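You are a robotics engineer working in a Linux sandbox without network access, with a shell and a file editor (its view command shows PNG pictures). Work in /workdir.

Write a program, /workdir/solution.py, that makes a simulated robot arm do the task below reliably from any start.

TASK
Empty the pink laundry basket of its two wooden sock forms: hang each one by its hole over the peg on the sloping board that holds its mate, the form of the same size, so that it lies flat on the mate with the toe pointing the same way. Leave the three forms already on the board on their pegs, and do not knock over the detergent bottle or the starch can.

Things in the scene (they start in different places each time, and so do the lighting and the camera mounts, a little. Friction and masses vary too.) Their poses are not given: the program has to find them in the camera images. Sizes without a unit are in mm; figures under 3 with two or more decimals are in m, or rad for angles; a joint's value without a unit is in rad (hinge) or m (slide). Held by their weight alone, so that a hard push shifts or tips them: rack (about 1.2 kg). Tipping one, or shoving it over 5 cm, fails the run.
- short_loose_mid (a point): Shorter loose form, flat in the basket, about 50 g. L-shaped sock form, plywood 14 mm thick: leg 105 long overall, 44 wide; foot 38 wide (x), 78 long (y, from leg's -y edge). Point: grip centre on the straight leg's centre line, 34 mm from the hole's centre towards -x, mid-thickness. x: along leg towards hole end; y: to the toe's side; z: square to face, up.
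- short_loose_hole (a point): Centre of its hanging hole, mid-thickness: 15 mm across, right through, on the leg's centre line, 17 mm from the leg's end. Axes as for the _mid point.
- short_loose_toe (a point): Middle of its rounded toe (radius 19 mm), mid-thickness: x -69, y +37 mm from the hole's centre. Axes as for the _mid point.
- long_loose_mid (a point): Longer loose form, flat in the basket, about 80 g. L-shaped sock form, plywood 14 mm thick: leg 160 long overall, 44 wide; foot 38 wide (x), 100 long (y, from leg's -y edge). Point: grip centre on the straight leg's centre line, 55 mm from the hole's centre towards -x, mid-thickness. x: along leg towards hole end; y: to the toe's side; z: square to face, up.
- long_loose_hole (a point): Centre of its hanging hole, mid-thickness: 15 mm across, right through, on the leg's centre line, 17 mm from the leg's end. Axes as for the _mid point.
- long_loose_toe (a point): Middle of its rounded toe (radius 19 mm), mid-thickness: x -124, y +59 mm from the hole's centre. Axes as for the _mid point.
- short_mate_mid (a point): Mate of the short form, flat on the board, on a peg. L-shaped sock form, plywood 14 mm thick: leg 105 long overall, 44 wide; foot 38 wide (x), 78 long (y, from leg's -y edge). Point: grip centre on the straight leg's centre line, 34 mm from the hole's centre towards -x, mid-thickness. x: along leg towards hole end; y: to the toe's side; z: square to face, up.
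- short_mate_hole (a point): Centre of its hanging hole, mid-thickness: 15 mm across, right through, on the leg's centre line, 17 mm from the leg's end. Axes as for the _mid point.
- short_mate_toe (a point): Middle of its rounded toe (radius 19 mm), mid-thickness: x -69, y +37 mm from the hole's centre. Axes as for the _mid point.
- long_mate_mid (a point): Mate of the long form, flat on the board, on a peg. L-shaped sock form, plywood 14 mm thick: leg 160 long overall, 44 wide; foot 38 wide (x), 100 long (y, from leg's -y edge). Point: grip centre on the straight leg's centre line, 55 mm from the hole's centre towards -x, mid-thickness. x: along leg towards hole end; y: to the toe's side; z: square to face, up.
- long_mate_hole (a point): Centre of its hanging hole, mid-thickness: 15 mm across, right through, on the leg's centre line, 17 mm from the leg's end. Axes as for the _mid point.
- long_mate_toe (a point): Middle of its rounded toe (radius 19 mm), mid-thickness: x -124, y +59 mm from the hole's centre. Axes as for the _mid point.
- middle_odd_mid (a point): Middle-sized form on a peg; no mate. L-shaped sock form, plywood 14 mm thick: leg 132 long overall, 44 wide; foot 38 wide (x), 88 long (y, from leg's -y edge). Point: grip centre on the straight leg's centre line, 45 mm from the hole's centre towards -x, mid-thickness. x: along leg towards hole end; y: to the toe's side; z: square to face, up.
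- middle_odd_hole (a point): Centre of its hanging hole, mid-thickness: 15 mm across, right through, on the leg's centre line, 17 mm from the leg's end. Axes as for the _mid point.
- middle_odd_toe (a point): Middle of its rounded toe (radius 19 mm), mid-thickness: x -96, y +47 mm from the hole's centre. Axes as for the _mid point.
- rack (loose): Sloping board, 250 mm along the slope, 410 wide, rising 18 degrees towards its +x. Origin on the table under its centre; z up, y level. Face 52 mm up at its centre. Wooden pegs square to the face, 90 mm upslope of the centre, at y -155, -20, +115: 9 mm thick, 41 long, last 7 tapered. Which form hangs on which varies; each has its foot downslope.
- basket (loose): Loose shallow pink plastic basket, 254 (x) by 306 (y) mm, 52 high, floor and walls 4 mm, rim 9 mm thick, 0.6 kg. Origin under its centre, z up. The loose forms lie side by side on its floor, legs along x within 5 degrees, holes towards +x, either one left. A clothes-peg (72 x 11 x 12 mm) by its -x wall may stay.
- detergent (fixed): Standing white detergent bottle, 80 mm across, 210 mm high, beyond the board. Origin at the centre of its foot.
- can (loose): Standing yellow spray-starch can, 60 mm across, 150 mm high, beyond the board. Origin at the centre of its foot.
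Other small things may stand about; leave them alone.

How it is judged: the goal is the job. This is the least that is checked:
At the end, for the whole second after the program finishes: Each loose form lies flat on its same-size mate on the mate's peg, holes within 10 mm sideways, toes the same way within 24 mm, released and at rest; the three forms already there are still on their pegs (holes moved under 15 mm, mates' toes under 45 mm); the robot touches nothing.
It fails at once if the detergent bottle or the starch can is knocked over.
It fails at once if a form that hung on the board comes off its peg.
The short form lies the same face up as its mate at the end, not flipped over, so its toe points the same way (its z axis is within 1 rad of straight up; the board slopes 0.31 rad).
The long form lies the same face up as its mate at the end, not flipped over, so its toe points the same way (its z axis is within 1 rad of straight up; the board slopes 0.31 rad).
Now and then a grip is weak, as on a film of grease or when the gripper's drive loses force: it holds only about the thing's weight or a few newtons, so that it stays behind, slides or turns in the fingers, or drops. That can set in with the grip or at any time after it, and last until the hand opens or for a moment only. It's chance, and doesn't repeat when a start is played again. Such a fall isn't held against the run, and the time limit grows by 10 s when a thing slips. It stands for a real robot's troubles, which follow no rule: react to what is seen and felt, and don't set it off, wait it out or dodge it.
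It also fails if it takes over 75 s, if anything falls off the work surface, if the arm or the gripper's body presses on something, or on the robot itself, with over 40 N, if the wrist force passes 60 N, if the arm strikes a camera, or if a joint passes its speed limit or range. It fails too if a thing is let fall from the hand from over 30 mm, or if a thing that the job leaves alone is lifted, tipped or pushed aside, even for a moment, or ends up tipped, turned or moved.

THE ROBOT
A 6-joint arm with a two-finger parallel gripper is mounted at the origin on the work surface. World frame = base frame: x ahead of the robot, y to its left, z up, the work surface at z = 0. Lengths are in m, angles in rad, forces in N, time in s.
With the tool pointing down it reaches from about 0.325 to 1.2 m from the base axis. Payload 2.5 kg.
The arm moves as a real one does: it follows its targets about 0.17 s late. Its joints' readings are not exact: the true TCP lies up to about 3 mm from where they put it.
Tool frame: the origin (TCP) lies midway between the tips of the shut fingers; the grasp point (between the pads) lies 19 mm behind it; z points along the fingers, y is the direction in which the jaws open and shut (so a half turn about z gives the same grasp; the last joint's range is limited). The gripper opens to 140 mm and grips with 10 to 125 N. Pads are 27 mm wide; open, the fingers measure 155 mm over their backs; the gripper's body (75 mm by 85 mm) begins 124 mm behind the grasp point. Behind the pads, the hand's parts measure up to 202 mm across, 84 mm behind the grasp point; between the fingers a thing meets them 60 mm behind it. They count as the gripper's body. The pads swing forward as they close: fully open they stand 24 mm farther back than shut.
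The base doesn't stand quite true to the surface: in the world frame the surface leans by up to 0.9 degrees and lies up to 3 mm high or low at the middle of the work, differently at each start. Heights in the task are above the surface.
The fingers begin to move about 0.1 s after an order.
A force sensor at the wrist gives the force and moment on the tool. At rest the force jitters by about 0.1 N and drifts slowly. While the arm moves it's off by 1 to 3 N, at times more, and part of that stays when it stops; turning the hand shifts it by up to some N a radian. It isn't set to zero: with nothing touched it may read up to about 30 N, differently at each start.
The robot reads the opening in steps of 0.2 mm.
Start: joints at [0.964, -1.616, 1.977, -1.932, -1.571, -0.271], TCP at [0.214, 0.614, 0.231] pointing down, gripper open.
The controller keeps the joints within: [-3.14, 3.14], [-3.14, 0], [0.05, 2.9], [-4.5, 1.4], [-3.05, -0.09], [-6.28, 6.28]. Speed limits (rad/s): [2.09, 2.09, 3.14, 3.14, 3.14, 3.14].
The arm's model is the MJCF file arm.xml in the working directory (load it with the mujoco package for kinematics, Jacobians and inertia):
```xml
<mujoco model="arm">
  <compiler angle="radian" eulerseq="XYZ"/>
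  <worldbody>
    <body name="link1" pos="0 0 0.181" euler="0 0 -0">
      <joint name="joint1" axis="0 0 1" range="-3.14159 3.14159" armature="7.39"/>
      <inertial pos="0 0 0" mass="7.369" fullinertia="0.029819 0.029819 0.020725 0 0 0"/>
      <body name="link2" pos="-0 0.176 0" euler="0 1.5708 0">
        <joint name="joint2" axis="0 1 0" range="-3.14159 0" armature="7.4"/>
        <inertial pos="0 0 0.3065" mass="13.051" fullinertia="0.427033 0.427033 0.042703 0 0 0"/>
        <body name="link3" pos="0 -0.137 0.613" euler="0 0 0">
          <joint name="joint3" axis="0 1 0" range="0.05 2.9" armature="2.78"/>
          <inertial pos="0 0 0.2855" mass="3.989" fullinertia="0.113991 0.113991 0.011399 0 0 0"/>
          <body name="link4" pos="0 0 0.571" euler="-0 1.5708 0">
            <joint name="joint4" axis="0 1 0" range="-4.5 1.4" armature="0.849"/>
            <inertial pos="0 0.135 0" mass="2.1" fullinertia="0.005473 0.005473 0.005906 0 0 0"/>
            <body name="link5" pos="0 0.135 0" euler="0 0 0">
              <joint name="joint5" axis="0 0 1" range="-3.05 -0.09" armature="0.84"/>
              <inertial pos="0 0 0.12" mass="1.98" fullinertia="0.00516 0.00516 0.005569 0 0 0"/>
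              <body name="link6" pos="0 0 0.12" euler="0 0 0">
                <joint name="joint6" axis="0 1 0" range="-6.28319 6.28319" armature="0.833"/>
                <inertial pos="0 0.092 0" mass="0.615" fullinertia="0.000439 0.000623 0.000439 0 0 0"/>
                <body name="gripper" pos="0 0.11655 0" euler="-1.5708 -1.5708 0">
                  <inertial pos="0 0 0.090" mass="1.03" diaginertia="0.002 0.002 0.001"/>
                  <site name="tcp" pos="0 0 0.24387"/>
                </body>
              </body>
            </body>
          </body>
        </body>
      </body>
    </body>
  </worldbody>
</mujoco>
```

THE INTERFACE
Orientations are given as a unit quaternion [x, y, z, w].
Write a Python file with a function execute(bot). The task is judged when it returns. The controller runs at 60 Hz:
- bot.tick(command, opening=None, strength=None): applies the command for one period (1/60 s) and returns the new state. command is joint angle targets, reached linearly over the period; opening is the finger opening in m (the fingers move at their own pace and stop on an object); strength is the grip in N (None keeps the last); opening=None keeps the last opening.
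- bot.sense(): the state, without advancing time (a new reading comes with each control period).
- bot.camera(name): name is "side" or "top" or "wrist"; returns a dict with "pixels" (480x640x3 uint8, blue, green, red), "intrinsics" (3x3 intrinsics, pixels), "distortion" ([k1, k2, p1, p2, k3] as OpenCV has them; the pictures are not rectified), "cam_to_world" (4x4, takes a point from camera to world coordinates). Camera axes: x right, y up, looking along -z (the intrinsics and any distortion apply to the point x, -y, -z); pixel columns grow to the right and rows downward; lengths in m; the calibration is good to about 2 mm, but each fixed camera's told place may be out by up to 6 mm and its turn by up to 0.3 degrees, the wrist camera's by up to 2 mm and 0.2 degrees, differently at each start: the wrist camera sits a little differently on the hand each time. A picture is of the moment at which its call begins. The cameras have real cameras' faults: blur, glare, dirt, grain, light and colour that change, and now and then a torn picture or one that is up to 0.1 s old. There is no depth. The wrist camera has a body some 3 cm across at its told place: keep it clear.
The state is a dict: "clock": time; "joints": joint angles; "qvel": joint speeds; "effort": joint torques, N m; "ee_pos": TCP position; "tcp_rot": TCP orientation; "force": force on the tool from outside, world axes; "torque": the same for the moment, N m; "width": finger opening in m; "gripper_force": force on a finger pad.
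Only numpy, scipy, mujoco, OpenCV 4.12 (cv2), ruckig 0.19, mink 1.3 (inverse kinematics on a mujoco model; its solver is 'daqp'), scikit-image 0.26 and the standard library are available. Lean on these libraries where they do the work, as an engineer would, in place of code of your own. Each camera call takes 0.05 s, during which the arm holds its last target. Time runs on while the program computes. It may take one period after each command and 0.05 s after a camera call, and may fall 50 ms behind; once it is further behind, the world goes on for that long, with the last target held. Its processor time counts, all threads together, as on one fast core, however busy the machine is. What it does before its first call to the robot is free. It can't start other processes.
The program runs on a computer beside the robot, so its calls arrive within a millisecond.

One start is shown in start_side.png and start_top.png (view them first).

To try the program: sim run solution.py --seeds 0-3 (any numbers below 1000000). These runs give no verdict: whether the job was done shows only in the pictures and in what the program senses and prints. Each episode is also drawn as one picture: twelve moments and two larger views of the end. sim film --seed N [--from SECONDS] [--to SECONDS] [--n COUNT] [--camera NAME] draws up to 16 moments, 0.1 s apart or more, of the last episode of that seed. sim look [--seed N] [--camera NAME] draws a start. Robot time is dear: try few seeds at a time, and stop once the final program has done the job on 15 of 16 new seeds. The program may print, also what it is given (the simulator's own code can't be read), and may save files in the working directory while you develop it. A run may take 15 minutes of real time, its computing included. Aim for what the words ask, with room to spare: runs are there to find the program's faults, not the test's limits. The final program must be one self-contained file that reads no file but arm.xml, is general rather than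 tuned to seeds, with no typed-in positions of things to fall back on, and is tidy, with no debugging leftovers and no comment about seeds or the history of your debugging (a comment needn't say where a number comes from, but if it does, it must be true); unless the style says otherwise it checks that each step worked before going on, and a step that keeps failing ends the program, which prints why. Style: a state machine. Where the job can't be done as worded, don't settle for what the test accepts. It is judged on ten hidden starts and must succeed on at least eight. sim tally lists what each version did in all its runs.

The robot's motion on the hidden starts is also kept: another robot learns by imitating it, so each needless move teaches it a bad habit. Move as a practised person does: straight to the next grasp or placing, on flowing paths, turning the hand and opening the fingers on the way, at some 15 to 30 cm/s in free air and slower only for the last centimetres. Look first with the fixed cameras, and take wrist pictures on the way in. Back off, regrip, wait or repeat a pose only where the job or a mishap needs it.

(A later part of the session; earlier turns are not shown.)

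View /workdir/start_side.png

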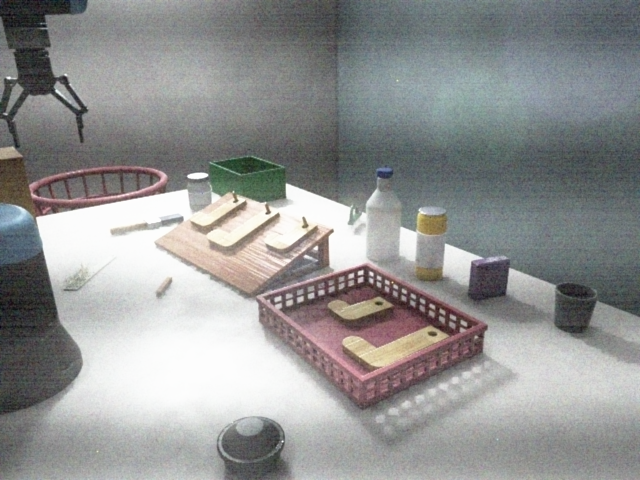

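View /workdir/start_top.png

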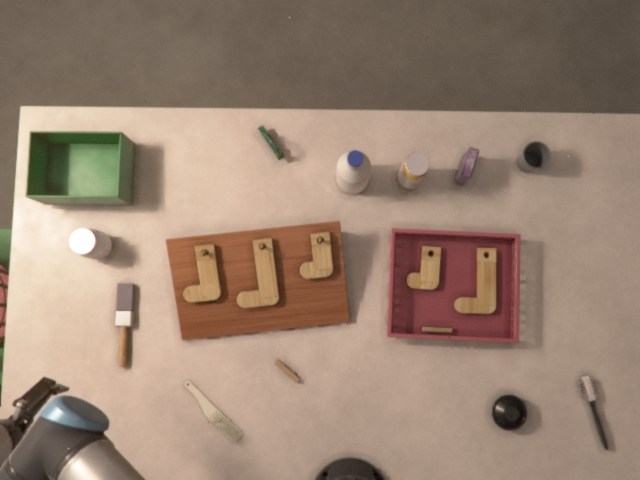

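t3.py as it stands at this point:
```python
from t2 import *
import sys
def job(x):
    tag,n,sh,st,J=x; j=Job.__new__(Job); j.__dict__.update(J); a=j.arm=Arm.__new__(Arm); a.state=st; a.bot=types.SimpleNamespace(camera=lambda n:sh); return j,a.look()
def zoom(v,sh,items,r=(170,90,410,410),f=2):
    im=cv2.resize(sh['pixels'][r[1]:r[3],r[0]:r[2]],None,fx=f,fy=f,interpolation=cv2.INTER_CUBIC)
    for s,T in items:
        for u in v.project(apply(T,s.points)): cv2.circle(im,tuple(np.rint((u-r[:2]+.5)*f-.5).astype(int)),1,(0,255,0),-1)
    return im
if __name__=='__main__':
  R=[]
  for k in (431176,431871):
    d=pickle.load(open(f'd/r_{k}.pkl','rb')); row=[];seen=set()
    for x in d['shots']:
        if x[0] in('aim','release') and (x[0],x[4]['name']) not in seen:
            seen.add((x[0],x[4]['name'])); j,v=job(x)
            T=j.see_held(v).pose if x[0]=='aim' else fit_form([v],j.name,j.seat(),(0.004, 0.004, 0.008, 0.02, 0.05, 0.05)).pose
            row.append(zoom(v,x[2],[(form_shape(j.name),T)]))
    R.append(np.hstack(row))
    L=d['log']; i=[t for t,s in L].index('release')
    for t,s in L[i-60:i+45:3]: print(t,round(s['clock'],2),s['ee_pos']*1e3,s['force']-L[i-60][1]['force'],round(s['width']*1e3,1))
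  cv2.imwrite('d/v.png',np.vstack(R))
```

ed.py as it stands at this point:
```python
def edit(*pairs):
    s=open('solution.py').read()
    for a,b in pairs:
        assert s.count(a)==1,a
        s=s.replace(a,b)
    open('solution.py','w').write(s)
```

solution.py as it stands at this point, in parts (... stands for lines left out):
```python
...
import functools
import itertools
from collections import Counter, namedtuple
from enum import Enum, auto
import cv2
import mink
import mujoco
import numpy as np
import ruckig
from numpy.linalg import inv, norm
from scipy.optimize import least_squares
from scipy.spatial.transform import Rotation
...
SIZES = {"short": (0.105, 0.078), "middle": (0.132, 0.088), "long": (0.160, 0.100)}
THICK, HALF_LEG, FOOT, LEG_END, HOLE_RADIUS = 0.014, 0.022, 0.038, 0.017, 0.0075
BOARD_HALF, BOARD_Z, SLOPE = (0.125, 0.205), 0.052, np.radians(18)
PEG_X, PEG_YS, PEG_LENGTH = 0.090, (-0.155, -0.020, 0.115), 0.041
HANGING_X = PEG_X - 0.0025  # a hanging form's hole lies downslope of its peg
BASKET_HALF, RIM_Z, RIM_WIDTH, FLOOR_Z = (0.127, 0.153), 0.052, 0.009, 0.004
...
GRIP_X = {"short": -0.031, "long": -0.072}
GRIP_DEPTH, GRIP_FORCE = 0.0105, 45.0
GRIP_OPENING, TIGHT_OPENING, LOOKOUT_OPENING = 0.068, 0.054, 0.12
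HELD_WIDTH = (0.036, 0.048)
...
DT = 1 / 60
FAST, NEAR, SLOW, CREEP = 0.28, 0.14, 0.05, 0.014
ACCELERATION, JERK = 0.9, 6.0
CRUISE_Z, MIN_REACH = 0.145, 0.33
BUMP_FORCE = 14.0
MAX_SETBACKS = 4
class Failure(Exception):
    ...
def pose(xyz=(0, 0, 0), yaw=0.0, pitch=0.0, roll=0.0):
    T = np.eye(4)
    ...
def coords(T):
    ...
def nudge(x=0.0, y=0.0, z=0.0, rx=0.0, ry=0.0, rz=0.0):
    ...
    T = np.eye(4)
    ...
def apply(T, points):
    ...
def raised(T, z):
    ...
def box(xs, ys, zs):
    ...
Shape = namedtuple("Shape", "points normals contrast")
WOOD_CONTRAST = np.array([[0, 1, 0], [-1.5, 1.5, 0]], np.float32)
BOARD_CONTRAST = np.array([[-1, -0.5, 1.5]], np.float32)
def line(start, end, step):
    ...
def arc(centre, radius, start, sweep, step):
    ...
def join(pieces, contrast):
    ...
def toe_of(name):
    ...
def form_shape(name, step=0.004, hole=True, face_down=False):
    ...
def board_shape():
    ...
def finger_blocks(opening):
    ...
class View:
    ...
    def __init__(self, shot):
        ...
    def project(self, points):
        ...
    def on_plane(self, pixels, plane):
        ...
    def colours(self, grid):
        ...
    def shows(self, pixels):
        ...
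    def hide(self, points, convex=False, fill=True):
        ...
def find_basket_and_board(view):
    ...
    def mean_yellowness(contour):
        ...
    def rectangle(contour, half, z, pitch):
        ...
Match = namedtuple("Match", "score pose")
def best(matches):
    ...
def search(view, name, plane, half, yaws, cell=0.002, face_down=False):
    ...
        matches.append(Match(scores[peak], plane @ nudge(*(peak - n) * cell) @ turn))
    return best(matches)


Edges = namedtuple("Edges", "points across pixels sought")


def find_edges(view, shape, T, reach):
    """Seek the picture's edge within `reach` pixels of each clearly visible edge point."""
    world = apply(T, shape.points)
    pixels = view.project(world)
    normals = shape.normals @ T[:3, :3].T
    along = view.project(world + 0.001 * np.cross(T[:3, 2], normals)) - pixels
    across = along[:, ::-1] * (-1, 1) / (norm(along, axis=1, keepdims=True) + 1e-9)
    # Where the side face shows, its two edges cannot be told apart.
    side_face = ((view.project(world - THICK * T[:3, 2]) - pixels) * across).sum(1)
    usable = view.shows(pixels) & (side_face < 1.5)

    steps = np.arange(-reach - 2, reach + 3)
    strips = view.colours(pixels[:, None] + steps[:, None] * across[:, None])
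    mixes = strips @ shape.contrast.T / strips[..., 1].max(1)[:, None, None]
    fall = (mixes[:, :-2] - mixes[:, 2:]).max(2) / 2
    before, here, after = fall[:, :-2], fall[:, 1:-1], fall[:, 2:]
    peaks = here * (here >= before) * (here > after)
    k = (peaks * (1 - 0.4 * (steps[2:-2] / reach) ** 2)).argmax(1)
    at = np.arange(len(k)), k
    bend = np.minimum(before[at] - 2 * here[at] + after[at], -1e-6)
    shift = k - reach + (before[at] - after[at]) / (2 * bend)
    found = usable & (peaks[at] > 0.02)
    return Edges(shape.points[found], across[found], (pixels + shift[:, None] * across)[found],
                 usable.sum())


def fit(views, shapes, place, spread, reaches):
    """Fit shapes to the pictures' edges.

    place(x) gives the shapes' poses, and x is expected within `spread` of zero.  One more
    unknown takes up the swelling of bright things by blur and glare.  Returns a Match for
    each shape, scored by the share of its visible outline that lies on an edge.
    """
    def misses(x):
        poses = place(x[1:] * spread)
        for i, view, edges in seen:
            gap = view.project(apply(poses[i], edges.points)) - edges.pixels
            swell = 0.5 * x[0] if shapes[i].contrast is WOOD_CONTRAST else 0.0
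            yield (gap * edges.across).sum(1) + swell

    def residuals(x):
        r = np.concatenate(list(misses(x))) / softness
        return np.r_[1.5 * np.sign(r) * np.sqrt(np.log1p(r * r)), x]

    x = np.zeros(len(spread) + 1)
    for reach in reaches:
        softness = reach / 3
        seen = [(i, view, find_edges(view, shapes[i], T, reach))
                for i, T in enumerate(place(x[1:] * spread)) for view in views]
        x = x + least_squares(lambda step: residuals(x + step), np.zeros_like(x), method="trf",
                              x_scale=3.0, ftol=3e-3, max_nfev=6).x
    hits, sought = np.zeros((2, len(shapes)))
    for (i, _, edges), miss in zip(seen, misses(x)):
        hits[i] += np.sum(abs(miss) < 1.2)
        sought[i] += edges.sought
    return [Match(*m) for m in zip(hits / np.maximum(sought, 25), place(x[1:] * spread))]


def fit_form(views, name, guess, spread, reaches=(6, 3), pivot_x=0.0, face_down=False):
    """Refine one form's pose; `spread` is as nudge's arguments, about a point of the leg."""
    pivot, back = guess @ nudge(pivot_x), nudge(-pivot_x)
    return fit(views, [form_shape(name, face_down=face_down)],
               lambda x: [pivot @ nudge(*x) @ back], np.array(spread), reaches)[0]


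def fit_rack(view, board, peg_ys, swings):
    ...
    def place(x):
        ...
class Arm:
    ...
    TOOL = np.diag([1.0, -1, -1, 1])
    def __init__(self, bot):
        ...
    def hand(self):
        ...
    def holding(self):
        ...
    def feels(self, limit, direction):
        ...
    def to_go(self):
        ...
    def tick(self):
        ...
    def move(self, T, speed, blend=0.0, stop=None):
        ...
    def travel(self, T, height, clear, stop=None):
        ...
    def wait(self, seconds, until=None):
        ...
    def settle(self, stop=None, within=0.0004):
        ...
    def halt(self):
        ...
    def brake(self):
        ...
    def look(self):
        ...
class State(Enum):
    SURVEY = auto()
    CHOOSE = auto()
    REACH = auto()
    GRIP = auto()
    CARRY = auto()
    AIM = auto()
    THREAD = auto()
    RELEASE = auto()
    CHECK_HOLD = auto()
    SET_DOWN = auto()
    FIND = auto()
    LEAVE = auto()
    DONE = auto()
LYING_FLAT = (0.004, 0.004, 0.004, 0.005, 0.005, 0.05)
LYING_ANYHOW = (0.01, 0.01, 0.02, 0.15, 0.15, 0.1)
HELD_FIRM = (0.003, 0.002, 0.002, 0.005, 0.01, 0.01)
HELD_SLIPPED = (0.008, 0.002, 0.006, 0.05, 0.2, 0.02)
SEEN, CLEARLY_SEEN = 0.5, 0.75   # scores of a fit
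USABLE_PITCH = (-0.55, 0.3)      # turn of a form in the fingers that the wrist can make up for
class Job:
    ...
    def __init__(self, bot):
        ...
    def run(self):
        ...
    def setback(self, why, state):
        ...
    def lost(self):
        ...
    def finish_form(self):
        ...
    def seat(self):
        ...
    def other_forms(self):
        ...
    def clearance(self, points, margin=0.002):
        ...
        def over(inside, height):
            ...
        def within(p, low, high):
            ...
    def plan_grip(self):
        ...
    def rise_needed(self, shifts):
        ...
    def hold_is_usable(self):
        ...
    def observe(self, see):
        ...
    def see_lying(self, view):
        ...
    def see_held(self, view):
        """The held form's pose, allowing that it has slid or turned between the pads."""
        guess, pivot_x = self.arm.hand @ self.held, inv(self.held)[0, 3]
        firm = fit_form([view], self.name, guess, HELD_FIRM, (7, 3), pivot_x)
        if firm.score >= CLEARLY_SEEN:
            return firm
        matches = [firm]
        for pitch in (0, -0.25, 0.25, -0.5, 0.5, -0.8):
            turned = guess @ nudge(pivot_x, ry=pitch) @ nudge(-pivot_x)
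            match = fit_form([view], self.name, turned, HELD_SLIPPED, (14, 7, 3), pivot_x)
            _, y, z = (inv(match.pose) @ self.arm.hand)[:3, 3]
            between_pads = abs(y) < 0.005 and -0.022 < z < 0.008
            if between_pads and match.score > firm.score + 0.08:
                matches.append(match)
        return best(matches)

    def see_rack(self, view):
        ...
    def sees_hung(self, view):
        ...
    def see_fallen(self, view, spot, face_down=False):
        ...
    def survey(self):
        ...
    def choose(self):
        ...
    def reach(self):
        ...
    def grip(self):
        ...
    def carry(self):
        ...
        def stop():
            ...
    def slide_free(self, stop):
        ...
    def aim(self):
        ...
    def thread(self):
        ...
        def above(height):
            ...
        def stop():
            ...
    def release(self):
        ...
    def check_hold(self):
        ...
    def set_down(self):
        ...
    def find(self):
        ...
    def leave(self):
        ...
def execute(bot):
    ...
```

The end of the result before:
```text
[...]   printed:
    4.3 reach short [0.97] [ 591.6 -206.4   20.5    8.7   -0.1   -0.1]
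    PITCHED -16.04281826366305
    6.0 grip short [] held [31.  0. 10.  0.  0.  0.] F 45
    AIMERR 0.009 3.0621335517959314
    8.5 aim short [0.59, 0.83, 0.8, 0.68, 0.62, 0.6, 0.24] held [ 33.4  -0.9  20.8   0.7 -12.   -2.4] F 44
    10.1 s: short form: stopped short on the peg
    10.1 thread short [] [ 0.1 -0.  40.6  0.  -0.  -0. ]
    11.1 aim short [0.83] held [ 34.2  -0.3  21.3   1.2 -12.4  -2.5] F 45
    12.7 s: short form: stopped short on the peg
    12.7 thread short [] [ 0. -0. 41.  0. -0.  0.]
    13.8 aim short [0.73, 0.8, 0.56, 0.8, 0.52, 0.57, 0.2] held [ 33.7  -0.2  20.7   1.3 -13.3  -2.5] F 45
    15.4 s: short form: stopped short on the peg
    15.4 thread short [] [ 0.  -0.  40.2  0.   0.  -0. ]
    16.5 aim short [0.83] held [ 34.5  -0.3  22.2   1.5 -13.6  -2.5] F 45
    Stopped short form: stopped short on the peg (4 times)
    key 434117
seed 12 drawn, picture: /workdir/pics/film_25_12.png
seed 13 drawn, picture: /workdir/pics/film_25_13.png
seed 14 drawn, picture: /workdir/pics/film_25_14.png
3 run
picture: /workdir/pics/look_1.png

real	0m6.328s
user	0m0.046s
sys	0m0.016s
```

```bash
cd /workdir; cat > t5.py <<'E'
from t3 import *
R=[]
for k in (434117,418214):
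    d=pickle.load(open(f'd/r_{k}.pkl','rb')); row=[]
    A=[x for x in d['shots'] if x[0] in('aim','end') and x[1]=='wrist']
    for x in A[:4]:
        j,v=job(x); m=j.see_held(v); v.hide(apply(m.pose,form_shape(j.name,hole=False).points)); b,ms=j.see_rack(v); print(c(b.pose),m.score,c(inv(j.arm.hand)@m.pose))
        row.append(zoom(v,x[2],[(form_shape(j.name),m.pose),(form_shape(j.name),ms[j.name].pose)],(120,100,360,420)))
    R.append(np.hstack(row))
    j,v=job(A[2 if k==434117 else 1]); t1=j.arm.state['clock']
    for t,s in d['log'][::2]:
        if t1-1.9<s['clock']<t1-1.2: j.arm.state=s; print(t,round(s['clock'],2),c(inv(j.seat())@j.arm.hand@j.held)[:3],s['force'])
cv2.imwrite('d/v.png',np.vstack(R))
E
python t5.py
```

View /workdir/d/v.png

```text
[550.7 223.3  49.9   4.9 -19.1   0.4] 0.8333333333333334 [ 33.4  -0.7  20.6   0.7 -12.1  -2.4]
[552.3 223.1  51.4   5.  -18.9   0.5] 0.8333333333333334 [ 34.2  -0.5  21.3   1.2 -12.4  -2.5]
[553.7 223.5  51.6   4.9 -18.9   0.7] 0.7333333333333333 [ 33.7  -0.5  20.7   1.3 -13.3  -2.5]
[552.5 223.3  51.6   4.9 -18.9   0.6] 0.8333333333333334 [ 34.5  -0.5  22.2   1.5 -13.6  -2.5]
thread 11.78 [ -4.6 -18.9  38.7] [ 3.5  2.7 -2.1]
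thread 11.82 [ -3.7 -15.   38.3] [ 4.2  3.  -2.4]
thread 11.85 [ -2.8 -11.5  38.1] [ 3.6  3.7 -2.4]
thread 11.88 [-2.1 -8.6 37.8] [ 3.5  4.8 -2.8]
thread 11.92 [-1.5 -6.2 37.5] [ 3.2  4.1 -2. ]
thread 11.95 [-1.1 -4.4 37.2] [ 3.1  3.7 -1.6]
thread 11.98 [-0.7 -3.  36.8] [ 3.1  2.9 -1.5]
thread 12.02 [-0.5 -2.1 36.1] [ 2.6  2.9 -1.3]
thread 12.05 [-0.3 -1.4 35.3] [ 3.1  3.2 -1.6]
thread 12.08 [-0.2 -0.9 34.2] [ 3.   2.7 -1.8]
thread 12.12 [-0.1 -0.6 32.9] [ 2.8  3.  -1.7]
thread 12.15 [-0.1 -0.4 31.5] [ 2.9  2.8 -1.8]
thread 12.18 [-0.1 -0.3 30. ] [ 3.2  2.8 -2.3]
thread 12.22 [-0.  -0.2 28.5] [-0.3  2.3  3.2]
thread 12.25 [ 0.1 -0.1 27. ] [-5.1  2.3 14. ]
thread 12.28 [ 0.6 -0.1 25.9] [-1.1  2.8 13.9]
thread 12.32 [ 0.7 -0.1 25.6] [-2.7  2.2 13.2]
thread 12.35 [ 0.7 -0.1 26. ] [-0.1  2.6  8.5]
thread 12.38 [ 0.7 -0.1 26.6] [3.1 3.1 2.9]
thread 12.42 [ 0.5 -0.2 27.3] [ 3.3  2.7 -2.2]
thread 12.45 [ 0.1 -0.2 28. ] [ 3.3  2.7 -2.7]
[524.  252.5  52.7  -3.9 -18.5   0.7] 0.9069767441860465 [30.9  0.1  6.2 -0.7  9.2  0. ]
[523.2 250.7  54.4  -3.4 -18.4   0.4] 0.825 [30.8  0.1  3.7  0.4 25.5  0.9]
[523.5 251.2  54.2  -3.6 -18.2   0.5] 0.8571428571428571 [31.5 -0.2  7.6 -0.6  9.6 -0.9]
[524.2 249.9  50.8  -3.4 -18.8   0.2] 0.8571428571428571 [70.2  0.4 14.5  0.1 -1.8  0. ]
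thread 8.47 [ -4.3 -45.   39.2] [ 2.3  7.2 -2.1]
thread 8.5 [ -3.9 -40.9  39. ] [ 2.5  6.9 -2. ]
thread 8.53 [ -3.5 -36.7  38.7] [ 2.   6.5 -3.2]
thread 8.57 [ -3.  -32.3  38.4] [ 1.9  6.4 -2.9]
thread 8.6 [ -2.6 -27.9  38.1] [ 1.8  6.2 -2.8]
thread 8.63 [ -2.1 -23.5  37.9] [ 2.   7.4 -2.5]
thread 8.67 [ -1.7 -19.3  37.6] [ 1.5  6.7 -2.8]
thread 8.7 [ -1.4 -15.2  37.4] [ 2.   7.5 -2.4]
thread 8.73 [ -1.1 -11.7  37.2] [ 1.9  8.3 -2.6]
thread 8.77 [-0.9 -8.7 37. ] [ 2.1  8.7 -3.1]
thread 8.8 [-0.7 -6.3 36.9] [ 2.2  7.9 -2.5]
thread 8.83 [-0.6 -4.4 36.7] [ 2.3  7.9 -2.4]
thread 8.87 [-0.5 -3.  36.4] [ 2.   7.6 -2.3]
thread 8.9 [-0.4 -2.1 35.8] [ 1.6  7.  -1.8]
thread 8.93 [-0.3 -1.4 35. ] [ 1.6  6.8 -1.6]
thread 8.97 [-0.1 -1.  34. ] [-3.8  5.9  6. ]
thread 9.0 [ 0.3 -0.7 33.1] [-4.4  6.2 12.1]
thread 9.03 [ 0.8 -0.6 32.6] [-4.2  6.8 13.1]
thread 9.07 [ 0.9 -0.6 32.8] [-2.1  7.6 10.5]
thread 9.1 [ 0.9 -0.7 33.2] [2.6 7.5 5.6]
thread 9.13 [ 0.8 -0.8 33.7] [3.  6.7 1.1]
```

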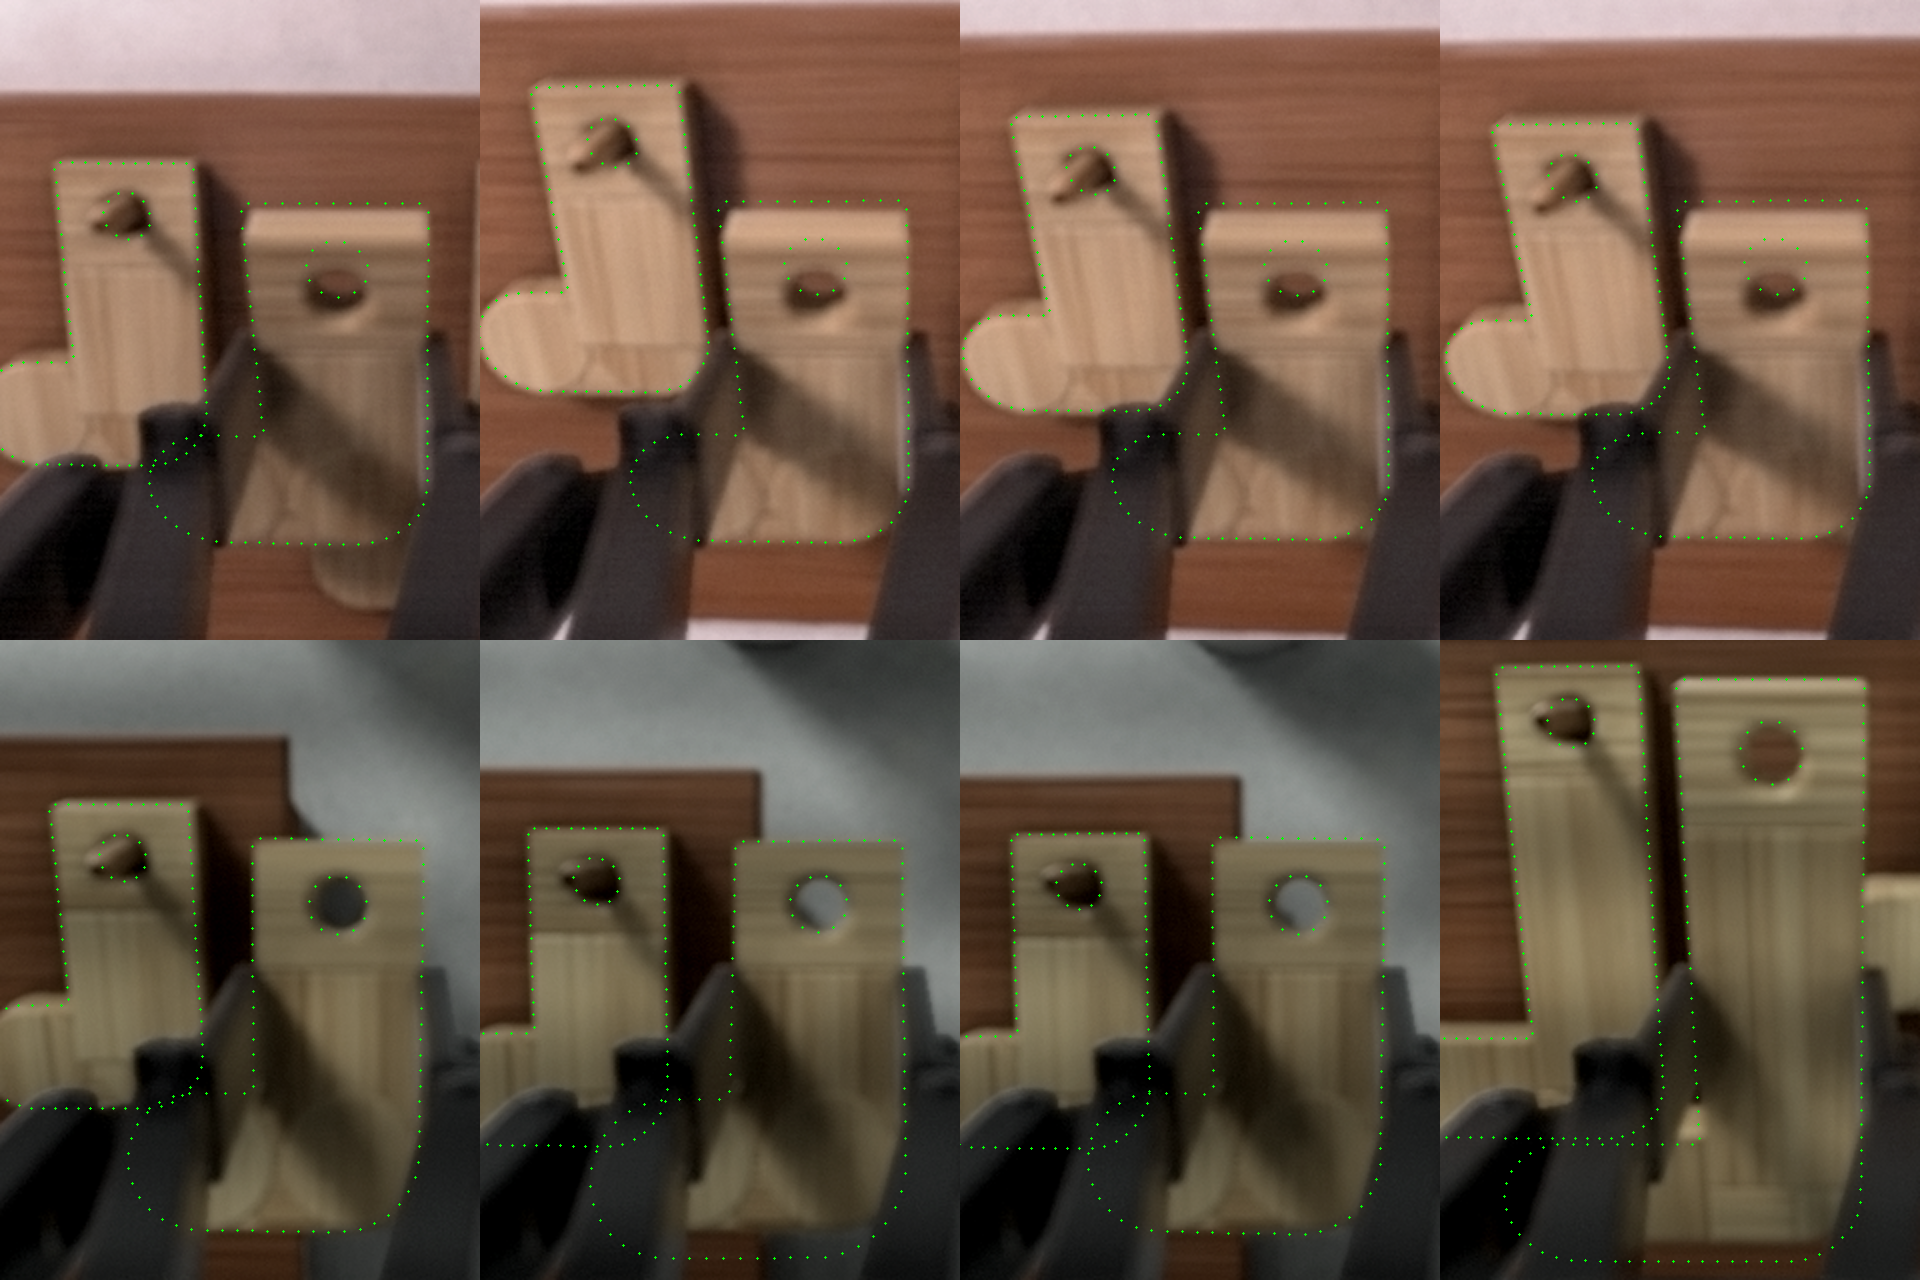

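```bash
cd /workdir; cat > t6.py <<'E'
from t3 import *
for f in sorted(glob.glob('d/r_*')):
    out=[]
    for x in pickle.load(open(f,'rb'))['shots']:
        if x[0]=='aim':
            j,v=job(x); m=j.see_held(v); h=c(inv(j.arm.hand)@m.pose); out.append(f"{j.name[0]} {m.score:.2f} x{h[0]:.1f} z{h[2]:.1f} p{h[4]:.1f}")
    print(f[4:10],' | '.join(out))
E
python t6.py; cp solution.py sol_a.py; python - <<'E'
from ed import edit
edit(
("def find_edges(view, shape, T, reach):","def find_edges(view, shape, T, reach, silhouette):"),
('''    # Where the side face shows, its two edges cannot be told apart.
    side_face = ((view.project(world - THICK * T[:3, 2]) - pixels) * across).sum(1)
    usable = view.shows(pixels) & (side_face < 1.5)
''','''    # Where a side face shows, its lower edge makes the silhouette.  That edge is lost in
    # shadow if the form lies on something, so such points are then left out.
    lower = view.project(world - THICK * T[:3, 2])
    side_face = ((lower - pixels) * across).sum(1)
    use_lower = (silhouette & (side_face > 0))[:, None]
    points, pixels = shape.points - use_lower * (0, 0, THICK), np.where(use_lower, lower, pixels)
    usable = view.shows(pixels) & (silhouette | (side_face < 1.5))
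'''),
("Edges(shape.points[found],","Edges(points[found],"),
("spread, reaches):\n    \"\"\"Fit","spread, reaches, silhouette=False):\n    \"\"\"Fit"),
("T, reach))","T, reach, silhouette))"),
("pivot_x=0.0, face_down=False):","pivot_x=0.0, face_down=False,\n             silhouette=False):"),
("np.array(spread), reaches)[0]","np.array(spread), reaches, silhouette)[0]"),
("HELD_FIRM, (7, 3), pivot_x)","HELD_FIRM, (7, 3), pivot_x, silhouette=True)"),
("(14, 7, 3), pivot_x)","(14, 7, 3), pivot_x,\n                             silhouette=True)"),
)
E
echo; python t6.py
```

```text
399695 s 1.00 x33.5 z11.2 p-0.1
411487 l 0.98 x72.8 z9.1 p0.4 | l 0.97 x72.2 z10.5 p-0.4 | s 0.87 x33.5 z12.1 p0.4
415437 s 0.97 x32.0 z10.7 p-0.3 | l 0.95 x72.6 z9.1 p0.4
418214 s 0.91 x30.9 z6.2 p9.2 | s 0.82 x30.8 z3.7 p25.5 | s 0.86 x31.5 z7.6 p9.6 | l 0.86 x70.2 z14.5 p-1.8 | l 0.82 x69.3 z20.4 p-7.8
420759 l 0.98 x72.3 z7.9 p0.7 | s 0.87 x32.1 z10.4 p0.2
423652 l 0.84 x72.3 z13.7 p-1.2
427568 l 0.84 x72.6 z12.3 p-0.5
431176 l 0.98 x71.6 z7.8 p-1.2 | l 0.92 x71.5 z5.4 p0.7 | l 0.94 x71.6 z5.8 p0.8 | s 0.97 x31.3 z9.6 p0.1
431871 l 0.92 x72.9 z10.1 p0.2 | s 0.83 x31.4 z9.2 p0.1
434117 s 0.83 x33.4 z20.6 p-12.1 | s 0.83 x34.2 z21.3 p-12.4 | s 0.73 x33.7 z20.7 p-13.3 | s 0.83 x34.5 z22.2 p-13.6
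438779 s 0.90 x31.8 z10.5 p-0.1 | l 0.97 x72.3 z10.4 p-0.0 | l 0.97 x72.1 z10.5 p-0.3
453022 l 0.95 x72.3 z10.2 p-0.1 | s 0.84 x9.9 z12.5 p0.7
460669 l 0.96 x66.2 z27.7 p-15.4 | s 1.00 x28.2 z-4.0 p20.7 | s 1.00 x32.5 z11.6 p0.5
465455 s 0.83 x31.8 z8.8 p-0.4 | l 0.97 x72.0 z11.0 p-0.3 | l 0.97 x72.0 z9.9 p-0.8
466335 l 0.90 x72.8 z10.6 p-0.3 | s 0.90 x32.6 z11.5 p0.0

399695 s 0.79 x31.2 z9.6 p-1.0
411487 l 0.94 x72.8 z9.7 p0.2 | l 0.94 x72.2 z11.3 p-0.6 | s 0.76 x32.5 z12.1 p-0.2
415437 s 0.85 x30.9 z10.5 p-0.9 | l 0.94 x72.7 z10.2 p0.1
418214 s 0.93 x30.8 z4.6 p10.4 | s 0.77 x31.0 z6.0 p9.5 | s 0.79 x30.7 z5.0 p10.1 | l 0.81 x70.3 z15.0 p-1.9 | l 0.84 x68.9 z21.4 p-8.3
420759 l 0.93 x72.3 z9.1 p0.3 | s 0.79 x31.4 z10.3 p-0.1
423652 l 0.82 x72.3 z14.3 p-1.4
427568 l 0.85 x72.5 z17.4 p-2.5
431176 l 0.89 x71.6 z8.6 p-1.4 | l 0.87 x71.5 z6.0 p0.5 | l 0.87 x71.6 z6.9 p0.5 | s 0.70 x30.4 z9.3 p-0.3
431871 l 0.93 x73.0 z11.6 p-0.2 | s 0.83 x31.3 z9.4 p0.0
434117 s 0.80 x26.6 z21.6 p-17.4 | s 0.83 x26.6 z22.6 p-18.3 | s 0.85 x26.4 z23.4 p-19.4 | s 0.85 x26.4 z23.3 p-19.7
438779 s 0.85 x31.4 z11.0 p-0.4 | l 0.93 x72.3 z10.8 p-0.2 | l 0.93 x72.1 z11.1 p-0.4
453022 l 0.93 x72.3 z10.9 p-0.3 | s 0.74 x6.7 z10.7 p0.1
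460669 l 0.84 x65.4 z27.4 p-15.7 | s 0.89 x28.6 z-2.4 p19.3 | s 0.85 x31.7 z11.6 p0.0
465455 s 0.85 x31.8 z9.7 p10.4 | l 0.96 x72.0 z11.9 p-0.6 | l 0.93 x72.1 z10.4 p-0.9
466335 l 0.83 x72.9 z11.1 p-0.5 | s 0.66 x29.0 z9.1 p-1.6
```

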